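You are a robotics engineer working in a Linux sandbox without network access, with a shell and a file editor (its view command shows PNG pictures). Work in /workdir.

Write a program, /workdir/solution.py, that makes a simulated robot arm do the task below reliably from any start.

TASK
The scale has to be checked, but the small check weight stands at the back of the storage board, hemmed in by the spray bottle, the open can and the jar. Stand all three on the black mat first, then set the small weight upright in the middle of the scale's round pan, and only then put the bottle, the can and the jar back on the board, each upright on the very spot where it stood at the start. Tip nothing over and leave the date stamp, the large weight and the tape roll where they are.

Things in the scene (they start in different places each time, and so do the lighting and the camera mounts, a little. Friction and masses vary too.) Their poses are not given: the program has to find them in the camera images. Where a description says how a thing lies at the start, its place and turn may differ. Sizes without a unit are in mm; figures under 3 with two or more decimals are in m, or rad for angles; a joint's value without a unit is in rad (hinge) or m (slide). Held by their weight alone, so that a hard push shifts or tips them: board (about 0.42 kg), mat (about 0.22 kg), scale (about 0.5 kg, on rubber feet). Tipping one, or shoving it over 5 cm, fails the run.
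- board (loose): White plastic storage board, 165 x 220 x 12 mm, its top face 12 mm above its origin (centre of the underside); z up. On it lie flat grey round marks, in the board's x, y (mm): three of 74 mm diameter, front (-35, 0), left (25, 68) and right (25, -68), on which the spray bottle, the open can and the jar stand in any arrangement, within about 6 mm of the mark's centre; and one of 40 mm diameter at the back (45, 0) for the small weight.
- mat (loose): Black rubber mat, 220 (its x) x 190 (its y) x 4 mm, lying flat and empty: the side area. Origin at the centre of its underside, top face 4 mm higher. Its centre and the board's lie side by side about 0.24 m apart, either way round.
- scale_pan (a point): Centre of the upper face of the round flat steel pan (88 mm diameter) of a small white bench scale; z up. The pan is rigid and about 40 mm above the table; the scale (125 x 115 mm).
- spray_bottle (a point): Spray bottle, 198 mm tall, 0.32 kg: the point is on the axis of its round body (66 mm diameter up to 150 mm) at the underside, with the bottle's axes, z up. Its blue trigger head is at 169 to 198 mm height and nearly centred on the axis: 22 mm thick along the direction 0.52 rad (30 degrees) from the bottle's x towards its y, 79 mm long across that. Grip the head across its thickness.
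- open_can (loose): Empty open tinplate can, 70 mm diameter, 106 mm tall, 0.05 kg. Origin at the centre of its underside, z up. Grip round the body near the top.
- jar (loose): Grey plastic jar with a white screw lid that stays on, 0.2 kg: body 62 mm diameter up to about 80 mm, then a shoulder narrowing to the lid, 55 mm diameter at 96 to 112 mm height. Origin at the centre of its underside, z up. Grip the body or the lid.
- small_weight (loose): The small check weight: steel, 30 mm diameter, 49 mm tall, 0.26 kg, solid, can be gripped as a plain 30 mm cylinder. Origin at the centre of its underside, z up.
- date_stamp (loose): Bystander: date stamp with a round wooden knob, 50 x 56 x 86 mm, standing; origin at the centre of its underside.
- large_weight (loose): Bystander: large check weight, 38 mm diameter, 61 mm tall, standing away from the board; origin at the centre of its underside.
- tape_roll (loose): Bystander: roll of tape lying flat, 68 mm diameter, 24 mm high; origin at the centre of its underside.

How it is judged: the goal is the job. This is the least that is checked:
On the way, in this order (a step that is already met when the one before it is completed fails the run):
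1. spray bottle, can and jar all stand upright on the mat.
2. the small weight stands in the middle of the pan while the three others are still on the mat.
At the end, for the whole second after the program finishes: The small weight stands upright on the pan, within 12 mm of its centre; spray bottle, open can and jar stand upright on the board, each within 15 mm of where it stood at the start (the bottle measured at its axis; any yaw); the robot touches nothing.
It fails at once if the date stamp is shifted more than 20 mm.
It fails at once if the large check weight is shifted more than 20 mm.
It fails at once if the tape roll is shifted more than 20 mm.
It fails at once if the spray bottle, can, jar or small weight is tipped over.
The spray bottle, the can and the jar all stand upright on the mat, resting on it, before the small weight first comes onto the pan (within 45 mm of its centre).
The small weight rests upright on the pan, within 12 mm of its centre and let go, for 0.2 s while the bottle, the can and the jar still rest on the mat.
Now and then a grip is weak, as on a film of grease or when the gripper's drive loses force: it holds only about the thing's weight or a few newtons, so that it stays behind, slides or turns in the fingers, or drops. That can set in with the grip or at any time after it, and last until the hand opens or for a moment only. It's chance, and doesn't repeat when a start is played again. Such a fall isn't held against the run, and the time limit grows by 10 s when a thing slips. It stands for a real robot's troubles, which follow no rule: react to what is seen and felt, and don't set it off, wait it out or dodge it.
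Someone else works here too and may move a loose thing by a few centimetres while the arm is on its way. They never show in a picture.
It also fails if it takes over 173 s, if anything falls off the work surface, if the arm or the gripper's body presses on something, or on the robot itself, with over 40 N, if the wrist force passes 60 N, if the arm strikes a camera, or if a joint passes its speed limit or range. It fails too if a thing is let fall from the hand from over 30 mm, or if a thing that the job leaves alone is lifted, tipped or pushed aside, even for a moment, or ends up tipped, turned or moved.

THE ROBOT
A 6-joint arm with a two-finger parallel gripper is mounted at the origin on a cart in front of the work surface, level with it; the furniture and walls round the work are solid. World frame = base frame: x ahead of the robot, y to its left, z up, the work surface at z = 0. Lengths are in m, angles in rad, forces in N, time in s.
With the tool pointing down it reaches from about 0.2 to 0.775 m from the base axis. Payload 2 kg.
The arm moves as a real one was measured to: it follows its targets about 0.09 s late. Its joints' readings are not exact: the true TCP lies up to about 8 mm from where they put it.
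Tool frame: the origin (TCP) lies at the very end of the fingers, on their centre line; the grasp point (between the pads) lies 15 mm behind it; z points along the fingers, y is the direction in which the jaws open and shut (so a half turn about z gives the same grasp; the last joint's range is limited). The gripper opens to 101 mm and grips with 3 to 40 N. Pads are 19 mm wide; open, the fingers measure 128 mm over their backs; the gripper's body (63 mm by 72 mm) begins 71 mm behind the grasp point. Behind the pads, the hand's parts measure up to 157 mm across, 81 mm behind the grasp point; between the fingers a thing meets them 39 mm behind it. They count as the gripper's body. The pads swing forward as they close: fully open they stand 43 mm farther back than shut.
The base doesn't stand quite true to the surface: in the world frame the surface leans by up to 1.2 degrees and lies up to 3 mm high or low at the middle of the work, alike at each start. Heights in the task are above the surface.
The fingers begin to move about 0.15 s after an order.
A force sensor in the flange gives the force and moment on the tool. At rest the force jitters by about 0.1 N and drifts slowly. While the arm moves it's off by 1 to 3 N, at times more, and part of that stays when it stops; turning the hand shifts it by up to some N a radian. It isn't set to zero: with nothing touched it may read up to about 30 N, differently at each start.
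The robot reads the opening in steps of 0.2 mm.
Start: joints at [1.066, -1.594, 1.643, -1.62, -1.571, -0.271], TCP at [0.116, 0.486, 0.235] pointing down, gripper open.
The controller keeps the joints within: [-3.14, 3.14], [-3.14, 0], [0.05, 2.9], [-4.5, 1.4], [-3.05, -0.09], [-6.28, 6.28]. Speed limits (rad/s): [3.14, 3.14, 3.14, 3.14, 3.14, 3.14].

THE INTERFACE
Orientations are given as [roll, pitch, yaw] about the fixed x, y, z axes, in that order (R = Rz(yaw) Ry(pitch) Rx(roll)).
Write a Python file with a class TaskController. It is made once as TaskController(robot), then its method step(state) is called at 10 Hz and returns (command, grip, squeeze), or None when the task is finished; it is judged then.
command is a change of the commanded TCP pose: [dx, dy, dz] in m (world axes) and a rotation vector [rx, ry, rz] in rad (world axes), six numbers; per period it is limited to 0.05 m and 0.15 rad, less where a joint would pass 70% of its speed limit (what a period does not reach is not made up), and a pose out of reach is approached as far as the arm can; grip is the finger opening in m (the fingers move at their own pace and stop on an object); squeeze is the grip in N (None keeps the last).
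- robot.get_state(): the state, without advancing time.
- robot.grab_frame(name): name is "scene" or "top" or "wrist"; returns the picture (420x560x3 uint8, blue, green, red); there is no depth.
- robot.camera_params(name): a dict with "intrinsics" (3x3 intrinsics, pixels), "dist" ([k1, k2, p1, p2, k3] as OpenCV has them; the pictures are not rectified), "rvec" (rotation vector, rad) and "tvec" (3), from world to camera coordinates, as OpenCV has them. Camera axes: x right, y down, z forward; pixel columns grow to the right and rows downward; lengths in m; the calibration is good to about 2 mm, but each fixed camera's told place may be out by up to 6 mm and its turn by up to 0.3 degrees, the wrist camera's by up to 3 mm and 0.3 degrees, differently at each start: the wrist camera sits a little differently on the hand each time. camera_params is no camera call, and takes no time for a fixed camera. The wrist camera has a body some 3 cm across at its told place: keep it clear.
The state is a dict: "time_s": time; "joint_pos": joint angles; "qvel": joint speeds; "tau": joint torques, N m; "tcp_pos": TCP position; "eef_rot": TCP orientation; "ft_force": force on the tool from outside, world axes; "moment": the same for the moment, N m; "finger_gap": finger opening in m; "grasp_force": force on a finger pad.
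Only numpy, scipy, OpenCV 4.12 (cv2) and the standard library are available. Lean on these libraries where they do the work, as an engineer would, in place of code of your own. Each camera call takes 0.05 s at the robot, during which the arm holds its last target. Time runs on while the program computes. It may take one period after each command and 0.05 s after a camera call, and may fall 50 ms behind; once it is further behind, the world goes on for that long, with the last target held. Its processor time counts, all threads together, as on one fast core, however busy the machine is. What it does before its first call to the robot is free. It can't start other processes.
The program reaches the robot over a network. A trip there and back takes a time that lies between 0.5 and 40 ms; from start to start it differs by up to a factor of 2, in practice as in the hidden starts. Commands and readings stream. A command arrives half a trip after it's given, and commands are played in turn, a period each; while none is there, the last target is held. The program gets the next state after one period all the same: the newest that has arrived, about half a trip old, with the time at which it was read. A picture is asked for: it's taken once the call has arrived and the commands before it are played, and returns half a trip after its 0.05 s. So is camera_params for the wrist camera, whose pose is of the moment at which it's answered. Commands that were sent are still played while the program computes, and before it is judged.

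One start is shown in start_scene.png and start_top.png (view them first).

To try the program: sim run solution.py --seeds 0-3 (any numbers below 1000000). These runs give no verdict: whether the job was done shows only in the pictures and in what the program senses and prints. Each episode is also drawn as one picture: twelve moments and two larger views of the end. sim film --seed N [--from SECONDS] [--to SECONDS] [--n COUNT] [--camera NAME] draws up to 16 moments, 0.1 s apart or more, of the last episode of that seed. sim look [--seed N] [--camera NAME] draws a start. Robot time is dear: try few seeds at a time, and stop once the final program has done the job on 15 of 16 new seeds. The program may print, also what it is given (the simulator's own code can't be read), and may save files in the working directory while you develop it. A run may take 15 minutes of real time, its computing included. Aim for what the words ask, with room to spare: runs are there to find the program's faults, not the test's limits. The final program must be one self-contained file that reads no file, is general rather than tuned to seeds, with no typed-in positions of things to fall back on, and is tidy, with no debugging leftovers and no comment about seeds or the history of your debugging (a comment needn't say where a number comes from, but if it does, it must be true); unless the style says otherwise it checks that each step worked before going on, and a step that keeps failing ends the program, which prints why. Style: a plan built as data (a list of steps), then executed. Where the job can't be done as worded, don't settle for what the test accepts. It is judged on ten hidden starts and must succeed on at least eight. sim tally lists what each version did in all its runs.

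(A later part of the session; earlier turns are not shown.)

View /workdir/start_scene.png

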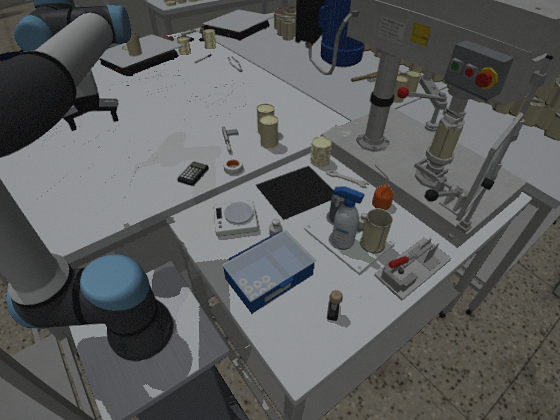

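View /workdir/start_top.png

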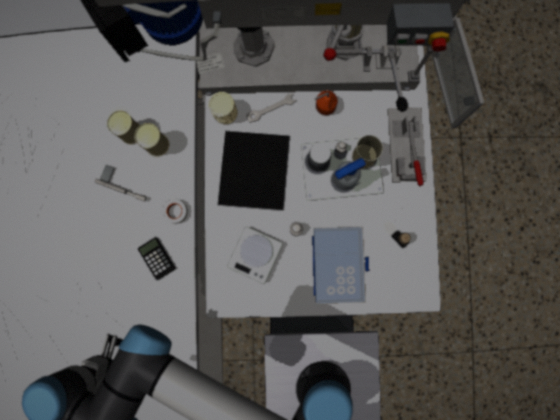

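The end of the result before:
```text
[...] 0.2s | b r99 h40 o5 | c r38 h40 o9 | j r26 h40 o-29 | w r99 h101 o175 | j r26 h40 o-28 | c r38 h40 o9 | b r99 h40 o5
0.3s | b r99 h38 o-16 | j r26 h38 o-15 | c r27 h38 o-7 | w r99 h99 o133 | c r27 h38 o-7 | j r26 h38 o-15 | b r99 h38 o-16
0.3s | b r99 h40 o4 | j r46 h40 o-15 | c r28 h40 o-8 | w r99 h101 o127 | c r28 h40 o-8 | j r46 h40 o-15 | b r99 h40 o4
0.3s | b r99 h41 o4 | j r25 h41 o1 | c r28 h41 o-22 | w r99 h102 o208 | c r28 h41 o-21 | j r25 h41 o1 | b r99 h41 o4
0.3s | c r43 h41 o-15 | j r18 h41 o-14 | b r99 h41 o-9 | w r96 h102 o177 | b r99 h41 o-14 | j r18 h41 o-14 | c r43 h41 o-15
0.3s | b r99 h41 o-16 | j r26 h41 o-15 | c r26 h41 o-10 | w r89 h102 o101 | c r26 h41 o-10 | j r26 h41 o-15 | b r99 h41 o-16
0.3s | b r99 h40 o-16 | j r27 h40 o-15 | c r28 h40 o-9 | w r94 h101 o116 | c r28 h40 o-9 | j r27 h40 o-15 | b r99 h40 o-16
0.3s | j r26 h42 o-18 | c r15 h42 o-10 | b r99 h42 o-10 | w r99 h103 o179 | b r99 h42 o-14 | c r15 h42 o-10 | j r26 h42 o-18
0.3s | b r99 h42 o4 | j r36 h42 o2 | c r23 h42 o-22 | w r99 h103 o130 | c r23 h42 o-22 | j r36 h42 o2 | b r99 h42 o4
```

```bash
cd /workdir; sim run solution.py --seeds 1000-1007 > dev/f1.txt; grep -v "s  [a-z]* at .*\(0.[6-9].\|1.00\)$\|printed:\|on the mat, [0-3]\|checked: .* mat" dev/f1.txt
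```

```text
seed 1000: ran (110.33 s, 2.63 s of it while the program computed)
  peaks (forces smoothed over 0.04 s; joint_speed as a share of its limit): {'wrist_N': 16.28, 'joint_speed': 0.64}; upsets: ['mat was moved 30 mm at 5.7 s']
      67.5 s  weight on the scale, 1.1 mm off its spot
      79.9 s  bottle on the board, 1.2 mm off its spot
      92.0 s  jar on the board, 1.2 mm off its spot
     104.6 s  can on the board, 1.8 mm off its spot
     108.8 s  checked: weight on the scale, bottle on the board, jar on the board, can on the board
     108.8 s  job done
seed 1001: ran (113.22 s, 2.45 s of it while the program computed)
  peaks (forces smoothed over 0.04 s; joint_speed as a share of its limit): {'wrist_N': 14.76, 'joint_speed': 0.57}; upsets: ['mat was moved 31 mm at 17.4 s']
      20.8 s  the mat stands 32 mm from where it was expected
      20.8 s  the bottle is 33 mm off its spot
      70.6 s  weight on the scale, 1.3 mm off its spot
      83.3 s  can on the board, 1.3 mm off its spot
      96.0 s  jar on the board, 0.4 mm off its spot
     107.3 s  bottle on the board, 0.6 mm off its spot
     111.8 s  checked: weight on the scale, can on the board, jar on the board, bottle on the board
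     111.8 s  job done
seed 1002: ran (101.86 s, 2.22 s of it while the program computed)
  peaks (forces smoothed over 0.04 s; joint_speed as a share of its limit): {'wrist_N': 8.93, 'joint_speed': 0.57}
      61.0 s  weight on the scale, 0.2 mm off its spot
      73.1 s  bottle on the board, 0.9 mm off its spot
      84.8 s  jar on the board, 1.2 mm off its spot
      96.6 s  can on the board, 0.2 mm off its spot
     100.4 s  checked: weight on the scale, bottle on the board, jar on the board, can on the board
     100.4 s  job done
seed 1003: ran (103.14 s, 2.94 s of it while the program computed)
  peaks (forces smoothed over 0.04 s; joint_speed as a share of its limit): {'wrist_N': 19.77, 'joint_speed': 0.5}; upsets: ['mat was moved 34 mm at 4.8 s']
      59.4 s  weight on the scale, 2.1 mm off its spot
      72.4 s  can on the board, 1.6 mm off its spot
      85.8 s  jar on the board, 1.0 mm off its spot
      97.8 s  bottle on the board, 1.6 mm off its spot
     101.6 s  checked: weight on the scale, can on the board, jar on the board, bottle on the board
     101.6 s  job done
seed 1004: ran (104.89 s, 2.76 s of it while the program computed)
  peaks (forces smoothed over 0.04 s; joint_speed as a share of its limit): {'wrist_N': 18.28, 'joint_speed': 0.56}; upsets: ['mat was moved 32 mm at 11.2 s']
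      16.8 s  the mat stands 33 mm from where it was expected
      61.9 s  weight on the scale, 1.3 mm off its spot
      73.9 s  bottle on the board, 1.5 mm off its spot
      86.7 s  can on the board, 1.9 mm off its spot
      98.8 s  jar on the board, 0.4 mm off its spot
     103.4 s  checked: weight on the scale, bottle on the board, can on the board, jar on the board
     103.4 s  job done
seed 1005: ran (104.39 s, 3.05 s of it while the program computed)
  peaks (forces smoothed over 0.04 s; joint_speed as a share of its limit): {'wrist_N': 14.94, 'joint_speed': 0.57}
      61.3 s  weight on the scale, 1.6 mm off its spot
      74.2 s  can on the board, 0.8 mm off its spot
      86.7 s  jar on the board, 1.1 mm off its spot
      98.5 s  bottle on the board, 1.2 mm off its spot
     102.9 s  checked: weight on the scale, can on the board, jar on the board, bottle on the board
     102.9 s  job done
seed 1006: ran (105.92 s, 2.89 s of it while the program computed)
  peaks (forces smoothed over 0.04 s; joint_speed as a share of its limit): {'wrist_N': 18.55, 'joint_speed': 0.58}; upsets: ['mat was moved 27 mm at 16.2 s']
       8.7 s  bottle at (604, 7, 11) mm, edges confirmed 0.57
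      17.1 s  the mat stands 27 mm from where it was expected
      64.3 s  weight on the scale, 0.7 mm off its spot
      76.8 s  can on the board, 1.2 mm off its spot
      89.3 s  jar on the board, 0.8 mm off its spot
     101.0 s  bottle on the board, 0.8 mm off its spot
     104.4 s  checked: weight on the scale, can on the board, jar on the board, bottle on the board
     104.4 s  job done
seed 1007: ran (103.0 s, 2.79 s of it while the program computed)
  peaks (forces smoothed over 0.04 s; joint_speed as a share of its limit): {'wrist_N': 11.6, 'joint_speed': 0.53}; upsets: ['mat was moved 19 mm at 4.0 s']
       7.0 s  bottle at (635, 31, 9) mm, edges confirmed 0.54
      61.0 s  weight on the scale, 0.3 mm off its spot
      73.6 s  can on the board, 0.3 mm off its spot
      86.3 s  jar on the board, 0.6 mm off its spot
      98.0 s  bottle on the board, 0.7 mm off its spot
     101.5 s  checked: weight on the scale, can on the board, jar on the board, bottle on the board
     101.5 s  job done
seed 1000 drawn, picture: /workdir/pics/film_48_1000.png
seed 1001 drawn, picture: /workdir/pics/film_48_1001.png
seed 1002 drawn, picture: /workdir/pics/film_48_1002.png
seed 1003 drawn, picture: /workdir/pics/film_48_1003.png
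seed 1004 drawn, picture: /workdir/pics/film_48_1004.png
seed 1005 drawn, picture: /workdir/pics/film_48_1005.png
seed 1006 drawn, picture: /workdir/pics/film_48_1006.png
seed 1007 drawn, picture: /workdir/pics/film_48_1007.png
8 run
```

```bash
cd /workdir; sed -n 1,17p dev/f1.txt; sim run solution.py --seeds 1008-1015 > dev/f2.txt; grep -v "s  [a-z]* at .*\(0.[6-9].\|1.00\)$\|printed:\|on the mat, [0-3]\|checked: .* mat\|drawn" dev/f2.txt; sim film --seed 1001 --from 0 --to 113 --n 2 --camera scene; python3 -c "
import cv2,glob;f=sorted(glob.glob('pics/part_*1001.png'))[-1];print(cv2.imread(f).shape)"
```

```text
seed 1000: ran (110.33 s, 2.63 s of it while the program computed)
  peaks (forces smoothed over 0.04 s; joint_speed as a share of its limit): {'wrist_N': 16.28, 'joint_speed': 0.64}; upsets: ['mat was moved 30 mm at 5.7 s']
  printed:
       8.8 s  mat at (583, 244, -7) mm, edges confirmed 1.00
       8.8 s  scale at (337, -248, -0) mm, edges confirmed 0.78
       8.8 s  bottle at (618, -105, 8) mm, edges confirmed 0.82
       8.8 s  can at (630, 30, 7) mm, edges confirmed 0.82
       8.8 s  jar at (562, -32, 11) mm, edges confirmed 0.74
       8.8 s  board at (598, -35, -4) mm, edges confirmed 0.80
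       8.8 s  weight at (645, -42, 5) mm, edges confirmed 0.78
      22.8 s  can on the mat, 0.2 mm off its spot
      36.6 s  jar on the mat, 1.0 mm off its spot
      49.4 s  bottle on the mat, 3.8 mm off its spot
      51.6 s  checked: can on the mat, jar on the mat, bottle on the mat
      67.5 s  weight on the scale, 1.1 mm off its spot
      79.9 s  bottle on the board, 1.2 mm off its spot
      92.0 s  jar on the board, 1.2 mm off its spot
seed 1008: ran (104.57 s, 2.93 s of it while the program computed)
  peaks (forces smoothed over 0.04 s; joint_speed as a share of its limit): {'wrist_N': 12.02, 'joint_speed': 0.55}; upsets: ['mat was moved 19 mm at 16.2 s']
      18.0 s  the mat stands 19 mm from where it was expected
      63.1 s  weight on the scale, 0.3 mm off its spot
      75.5 s  jar on the board, 0.4 mm off its spot
      88.0 s  can on the board, 2.1 mm off its spot
      99.9 s  bottle on the board, 0.3 mm off its spot
     103.1 s  checked: weight on the scale, jar on the board, can on the board, bottle on the board
     103.1 s  job done
seed 1009: ran (102.87 s, 2.48 s of it while the program computed)
  peaks (forces smoothed over 0.04 s; joint_speed as a share of its limit): {'wrist_N': 15.56, 'joint_speed': 0.53}; upsets: ['mat was moved 32 mm at 10.7 s']
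      16.4 s  the mat stands 33 mm from where it was expected
      60.5 s  weight on the scale, 0.9 mm off its spot
      72.6 s  bottle on the board, 0.8 mm off its spot
      85.6 s  jar on the board, 0.4 mm off its spot
      98.1 s  can on the board, 0.1 mm off its spot
     101.4 s  checked: weight on the scale, bottle on the board, jar on the board, can on the board
     101.4 s  job done
seed 1010: ran (108.11 s, 2.76 s of it while the program computed)
  peaks (forces smoothed over 0.04 s; joint_speed as a share of its limit): {'wrist_N': 12.02, 'joint_speed': 0.55}
      65.2 s  weight on the scale, 0.5 mm off its spot
      78.0 s  can on the board, 0.3 mm off its spot
      90.7 s  bottle on the board, 0.4 mm off its spot
     102.9 s  jar on the board, 0.4 mm off its spot
     106.6 s  checked: weight on the scale, can on the board, bottle on the board, jar on the board
     106.6 s  job done
seed 1011: ran (104.97 s, 3.4 s of it while the program computed)
  peaks (forces smoothed over 0.04 s; joint_speed as a share of its limit): {'wrist_N': 21.49, 'joint_speed': 0.54}; upsets: ['mat was moved 32 mm at 10.6 s']
      16.0 s  the mat stands 32 mm from where it was expected
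      64.0 s  weight on the scale, 1.1 mm off its spot
      75.6 s  bottle on the board, 0.3 mm off its spot
      87.8 s  can on the board, 1.0 mm off its spot
      99.8 s  jar on the board, 0.3 mm off its spot
     103.4 s  checked: weight on the scale, bottle on the board, can on the board, jar on the board
     103.4 s  job done
seed 1012: ran (103.65 s, 2.66 s of it while the program computed)
  peaks (forces smoothed over 0.04 s; joint_speed as a share of its limit): {'wrist_N': 12.6, 'joint_speed': 0.51}
      60.0 s  weight on the scale, 0.9 mm off its spot
      72.5 s  bottle on the board, 3.1 mm off its spot
      85.8 s  jar on the board, 1.4 mm off its spot
      98.6 s  can on the board, 1.0 mm off its spot
     102.2 s  checked: weight on the scale, bottle on the board, jar on the board, can on the board
     102.2 s  job done
seed 1013: ran (111.69 s, 2.36 s of it while the program computed)
  peaks (forces smoothed over 0.04 s; joint_speed as a share of its limit): {'wrist_N': 16.63, 'joint_speed': 0.6}; upsets: ['mat was moved 30 mm at 15.7 s']
      16.7 s  the mat stands 31 mm from where it was expected
      55.3 s  weight: the grip did not hold it
      69.0 s  weight on the scale, 0.9 mm off its spot
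      81.6 s  can on the board, 1.5 mm off its spot
      94.4 s  jar on the board, 0.7 mm off its spot
     106.1 s  bottle on the board, 1.1 mm off its spot
     110.3 s  checked: weight on the scale, can on the board, jar on the board, bottle on the board
     110.3 s  job done
seed 1014: ran (111.22 s, 2.68 s of it while the program computed)
  peaks (forces smoothed over 0.04 s; joint_speed as a share of its limit): {'wrist_N': 18.03, 'joint_speed': 0.52}
      55.9 s  weight: the grip did not hold it
      69.8 s  weight on the scale, 0.9 mm off its spot
      81.4 s  can on the board, 0.3 mm off its spot
      94.1 s  jar on the board, 1.2 mm off its spot
     106.1 s  bottle on the board, 1.1 mm off its spot
     109.8 s  checked: weight on the scale, can on the board, jar on the board, bottle on the board
     109.8 s  job done
seed 1015: ran (105.5 s, 3.14 s of it while the program computed)
  peaks (forces smoothed over 0.04 s; joint_speed as a share of its limit): {'wrist_N': 14.73, 'joint_speed': 0.5}; upsets: ['mat was moved 29 mm at 14.5 s']
       7.1 s  jar at (606, 27, 13) mm, edges confirmed 0.57
      15.9 s  the mat stands 29 mm from where it was expected
      63.0 s  weight on the scale, 0.5 mm off its spot
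      75.0 s  jar on the board, 0.9 mm off its spot
      88.0 s  can on the board, 1.1 mm off its spot
     100.3 s  bottle on the board, 0.7 mm off its spot
     104.0 s  checked: weight on the scale, jar on the board, can on the board, bottle on the board
     104.0 s  job done
8 run
picture: /workdir/pics/part_2_1001.png
(450, 1200, 3)
```

```bash
cd /workdir; for s in $(seq 1000 1015); do f=$(sim film --seed $s --from 0 --to 200 --n 2 --camera scene | sed 's/picture: //'); cp $f dev/se_$s.png; done
python3 -c "
import cv2,numpy as np
o=[]
for s in range(1000,1016):
    im=cv2.imread(f'dev/se_{s}.png');a,b=im[130:330,205:475],im[130:330,805:1075];g=150/np.median(a)
    t=cv2.resize(np.clip(np.hstack([a,b])*g,0,255).astype('uint8'),None,fx=1.2,fy=1.2);cv2.putText(t,str(s),(3,18),0,.6,(0,0,255),2);o.append(t)
o+=[o[0]*0]*2
cv2.imwrite('dev/m.png',np.vstack([np.hstack(o[i:i+3]) for i in range(0,18,3)]))"
a=$(sim film --seed 1013 --from 52.5 --to 56 --n 8 --camera wrist| sed 's/picture: //'); b=$(sim film --seed 1014 --from 53 --to 56.5 --n 8 --camera wrist| sed 's/picture: //'); python3 -c "
import cv2,numpy as np;cv2.imwrite('dev/m1.png',np.vstack([cv2.imread('$a'),cv2.imread('$b')]))"; sim tally | tail -8; sim tally solution.py
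```

View /workdir/dev/m.png

View /workdir/dev/m1.png

```text
version 4, dev/dbg.py: 4 runs, on seeds 111,124,151,154; peak wrist force 19 N, highest fall 0 mm, largest shift of a thing to be left alone 3 mm
version 5, dev/dbg.py: 8 runs, on seeds 200-207; peak wrist force 62 N, highest fall 0 mm, largest shift of a thing to be left alone 392 mm
version 6, dev/dbg.py: 2 runs, on seeds 205,207; peak wrist force 19 N, highest fall 0 mm, largest shift of a thing to be left alone 1 mm
version 7, dev/dbg.py: 16 runs, on seeds 106,110,116-117,123,132,134,138,140-142,146,156,158,162,164; peak wrist force 1 N, highest fall 0 mm, largest shift of a thing to be left alone 3 mm
version 8, dev/dbg.py: 1 runs, on seeds 300; peak wrist force 16 N, highest fall 0 mm, largest shift of a thing to be left alone 2 mm
version 9, dev/dbg.py: 2 runs, on seeds 301-302; peak wrist force 14 N, highest fall 0 mm, largest shift of a thing to be left alone 3 mm
version 10, dev/dbg.py: 2 runs, on seeds 303-304; peak wrist force 16 N, highest fall 39 mm, largest shift of a thing to be left alone 309 mm
version 11, solution.py as it stands: 16 runs, on seeds 1000-1015; peak wrist force 22 N, highest fall 0 mm, largest shift of a thing to be left alone 3 mm
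version 1, dev/probe0.py: 1 runs, on seeds 0; peak wrist force 0 N, highest fall 0 mm, largest shift of a thing to be left alone 2 mm
version 2, dev/probe1.py: 3 runs, on seeds 12,15,25; peak wrist force 16 N, highest fall 0 mm, largest shift of a thing to be left alone 2 mm
version 3, dev/dbg.py: 1 runs, on seeds 0; peak wrist force 19 N, highest fall 0 mm, largest shift of a thing to be left alone 3 mm
version 4, dev/dbg.py: 4 runs, on seeds 111,124,151,154; peak wrist force 19 N, highest fall 0 mm, largest shift of a thing to be left alone 3 mm
version 5, dev/dbg.py: 8 runs, on seeds 200-207; peak wrist force 62 N, highest fall 0 mm, largest shift of a thing to be left alone 392 mm
version 6, dev/dbg.py: 2 runs, on seeds 205,207; peak wrist force 19 N, highest fall 0 mm, largest shift of a thing to be left alone 1 mm
version 7, dev/dbg.py: 16 runs, on seeds 106,110,116-117,123,132,134,138,140-142,146,156,158,162,164; peak wrist force 1 N, highest fall 0 mm, largest shift of a thing to be left alone 3 mm
version 8, dev/dbg.py: 1 runs, on seeds 300; peak wrist force 16 N, highest fall 0 mm, largest shift of a thing to be left alone 2 mm
version 9, dev/dbg.py: 2 runs, on seeds 301-302; peak wrist force 14 N, highest fall 0 mm, largest shift of a thing to be left alone 3 mm
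version 10, dev/dbg.py: 2 runs, on seeds 303-304; peak wrist force 16 N, highest fall 39 mm, largest shift of a thing to be left alone 309 mm
version 11, solution.py as it stands: 16 runs, on seeds 1000-1015; peak wrist force 22 N, highest fall 0 mm, largest shift of a thing to be left alone 3 mm
```

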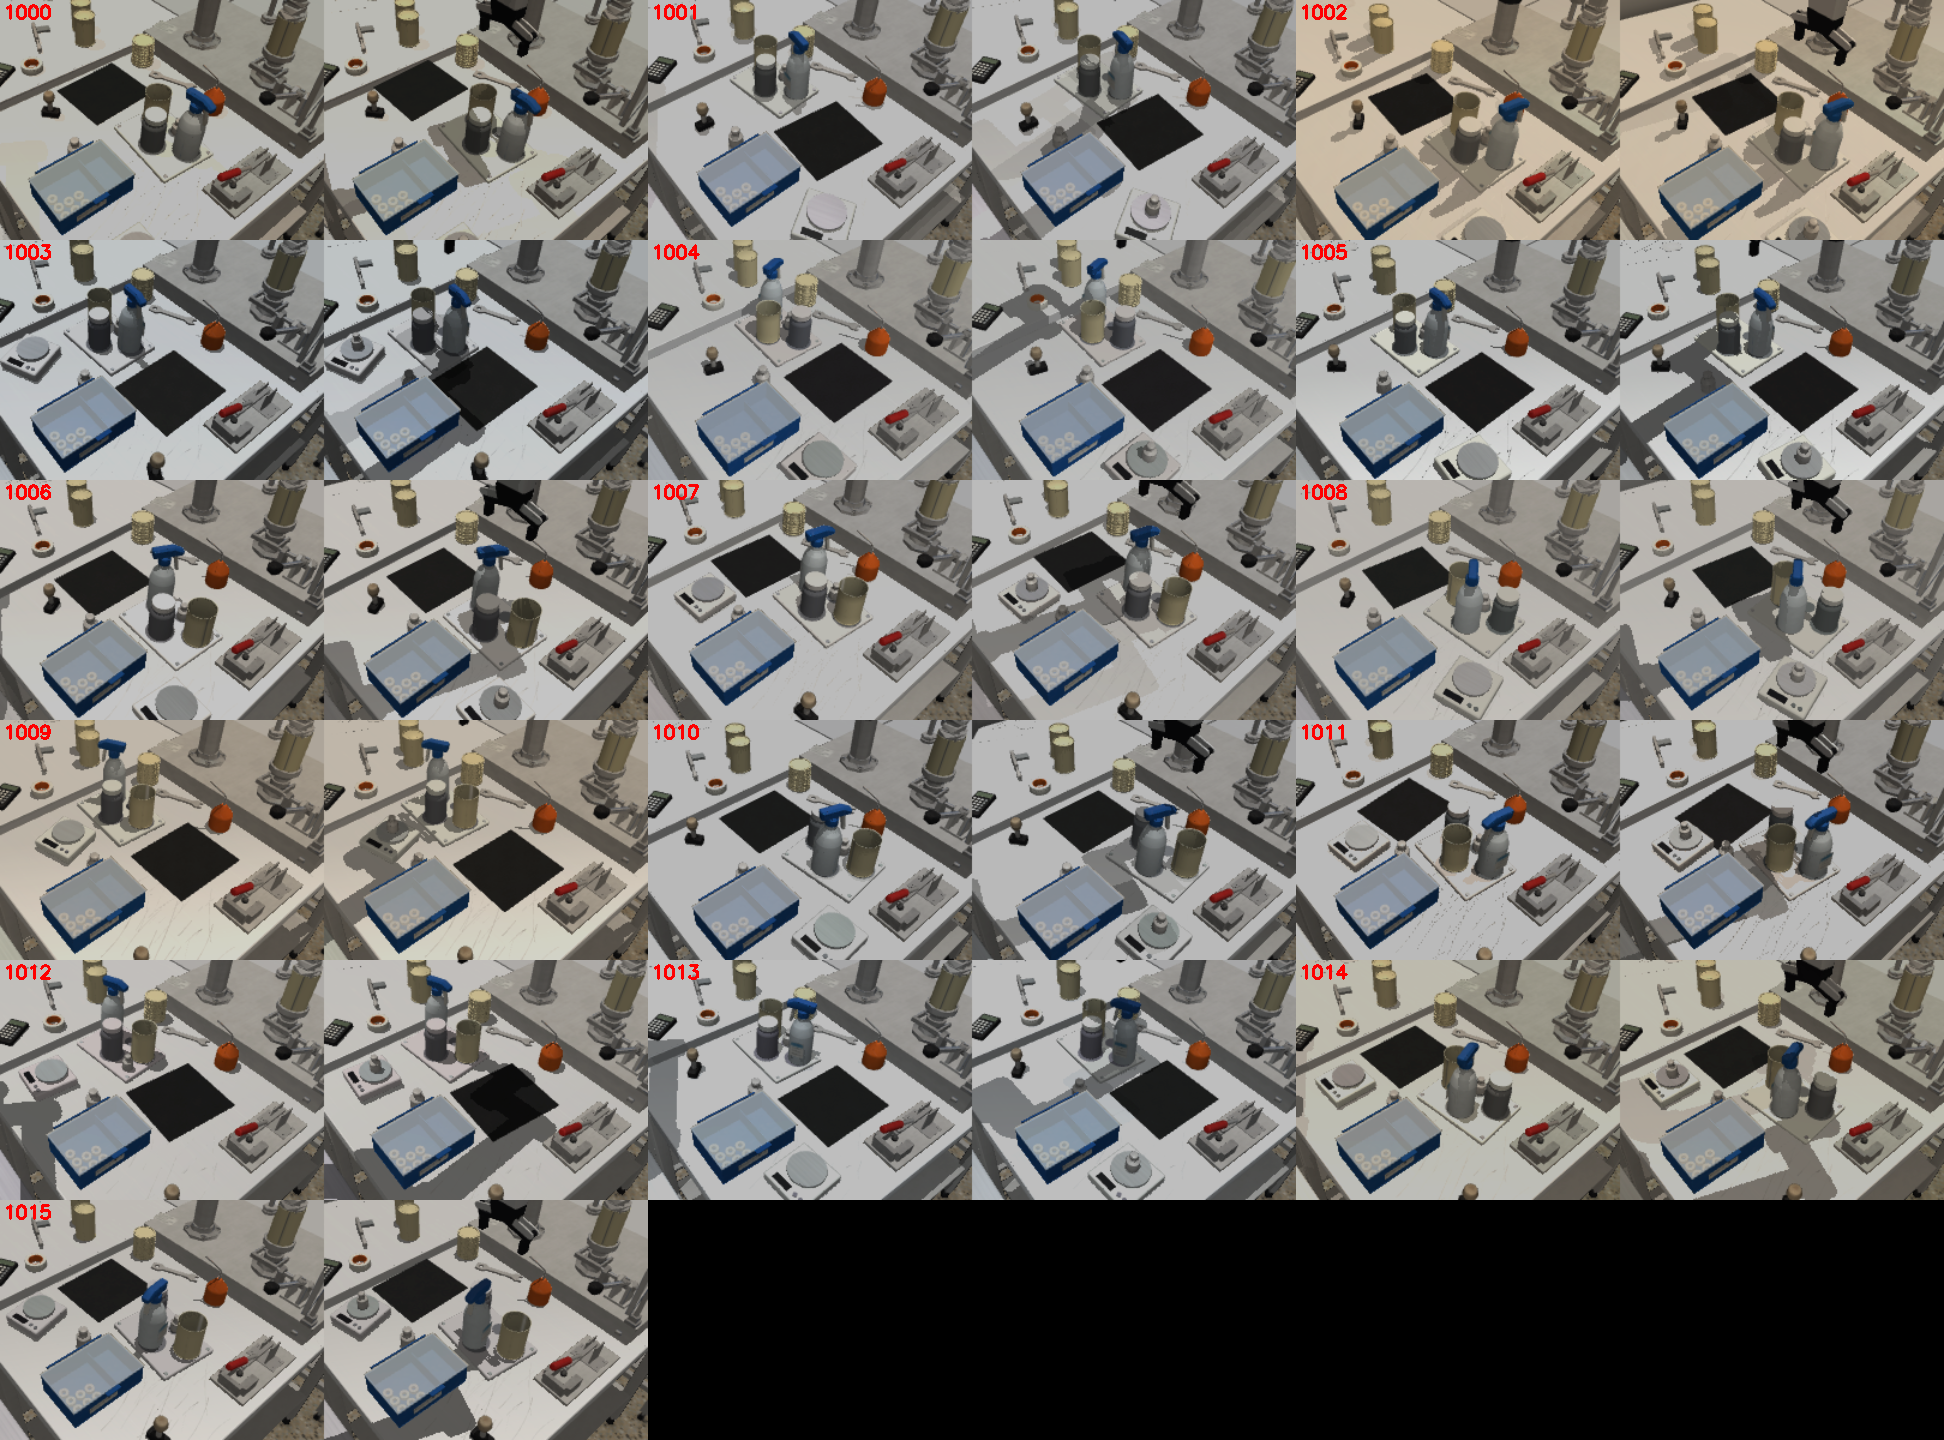

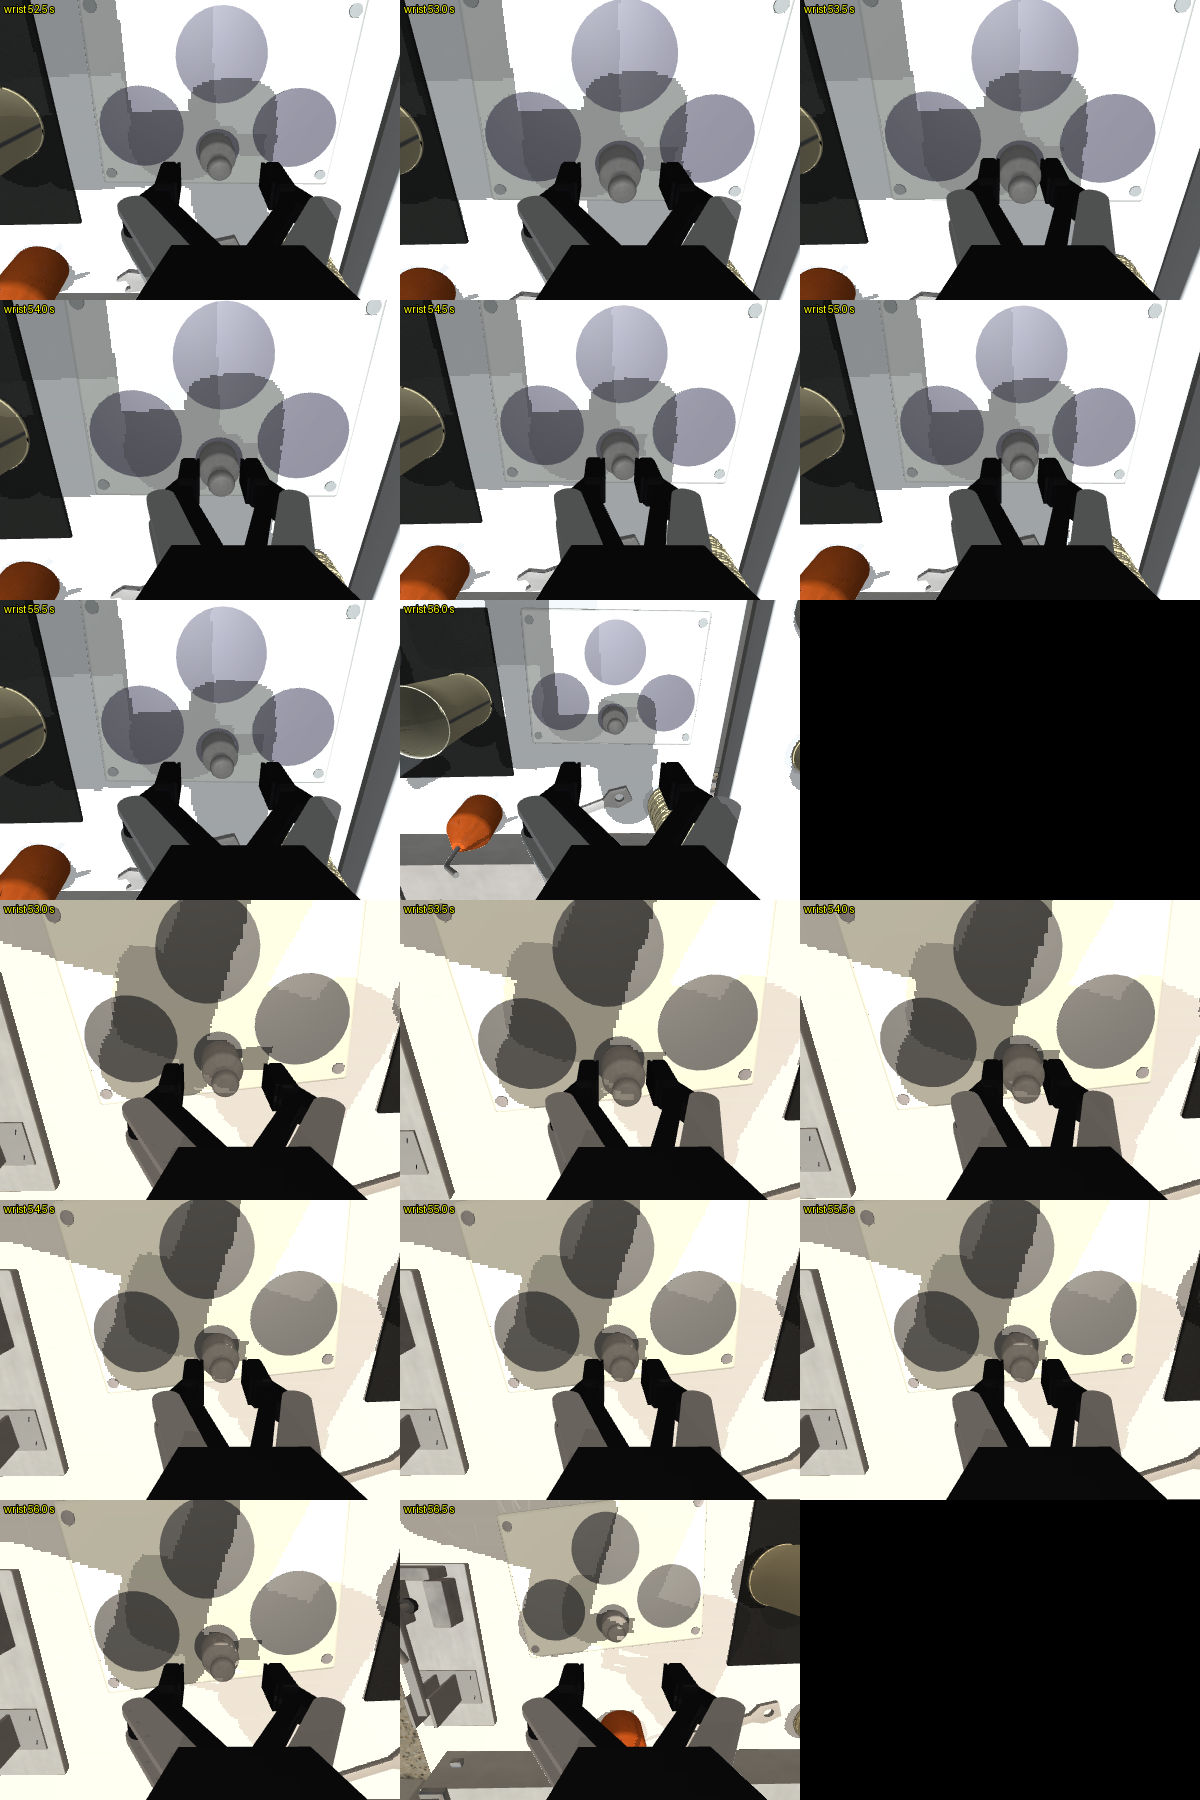

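View /workdir/pics/film_48_1000.png

```bash
cd /workdir; grep -niE "seed|debug|open\(|pickle|imwrite|TODO" solution.py; wc -l solution.py; cat dev/f1.txt dev/f2.txt | grep -c "mat was moved"; cat dev/f1.txt dev/f2.txt | grep -oE "(on the board|on the scale), [0-9.]+" | sort -k4 -n | awk '{m[$3]=$4} END{for(k in m)print k,m[k]}'; cat dev/f1.txt dev/f2.txt | grep -oE "ran \([0-9.]+" | sort | sed -n '1p;$p'
```

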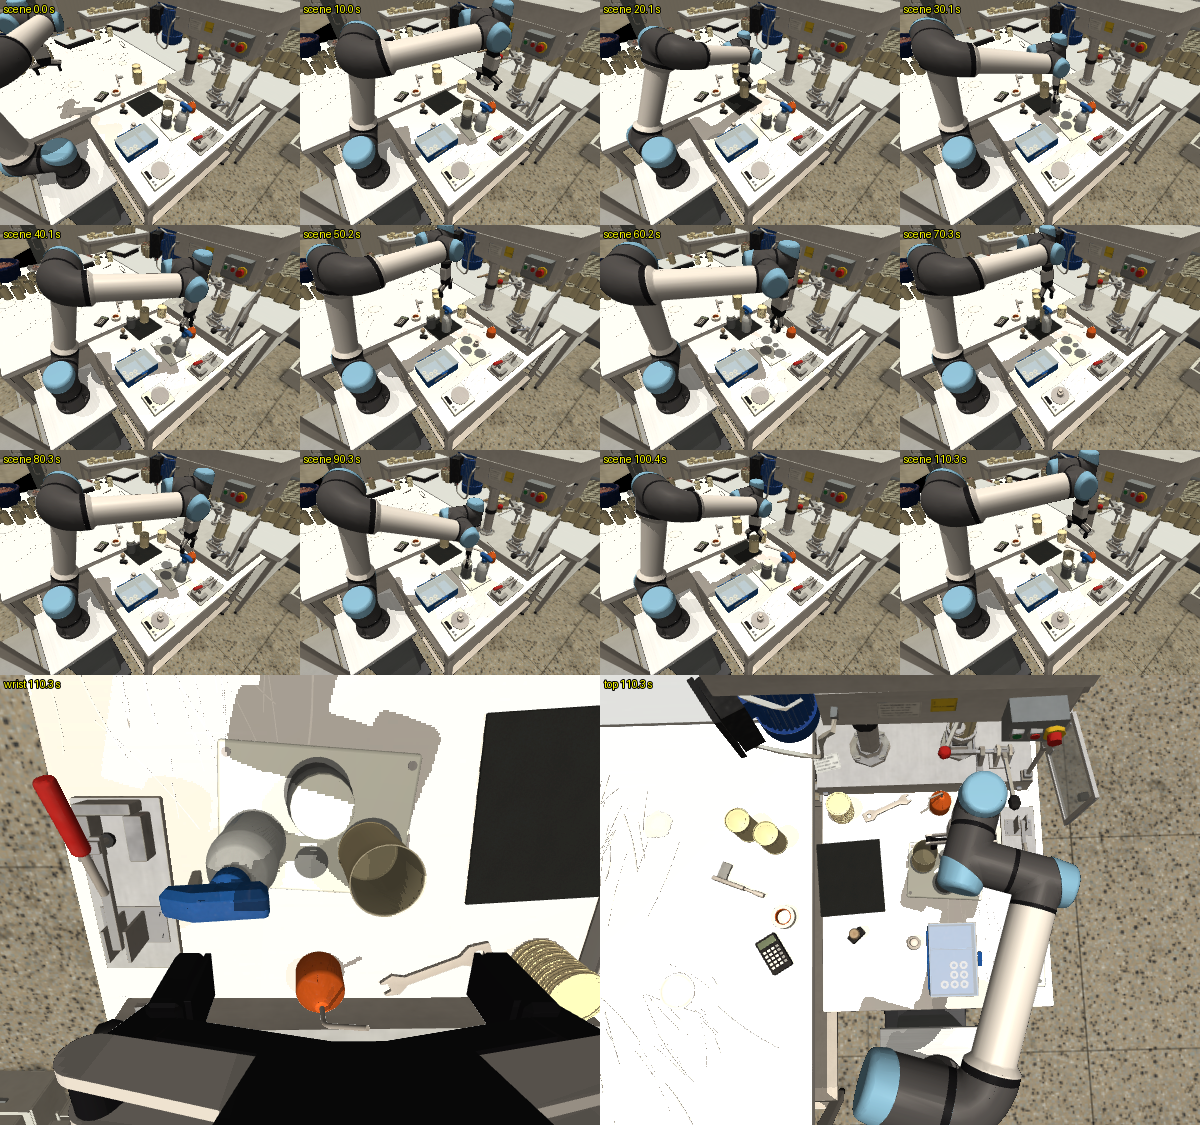

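```text
1179 solution.py
11
scale, 2.1
board, 3.1
ran (101.86
ran (113.22
```

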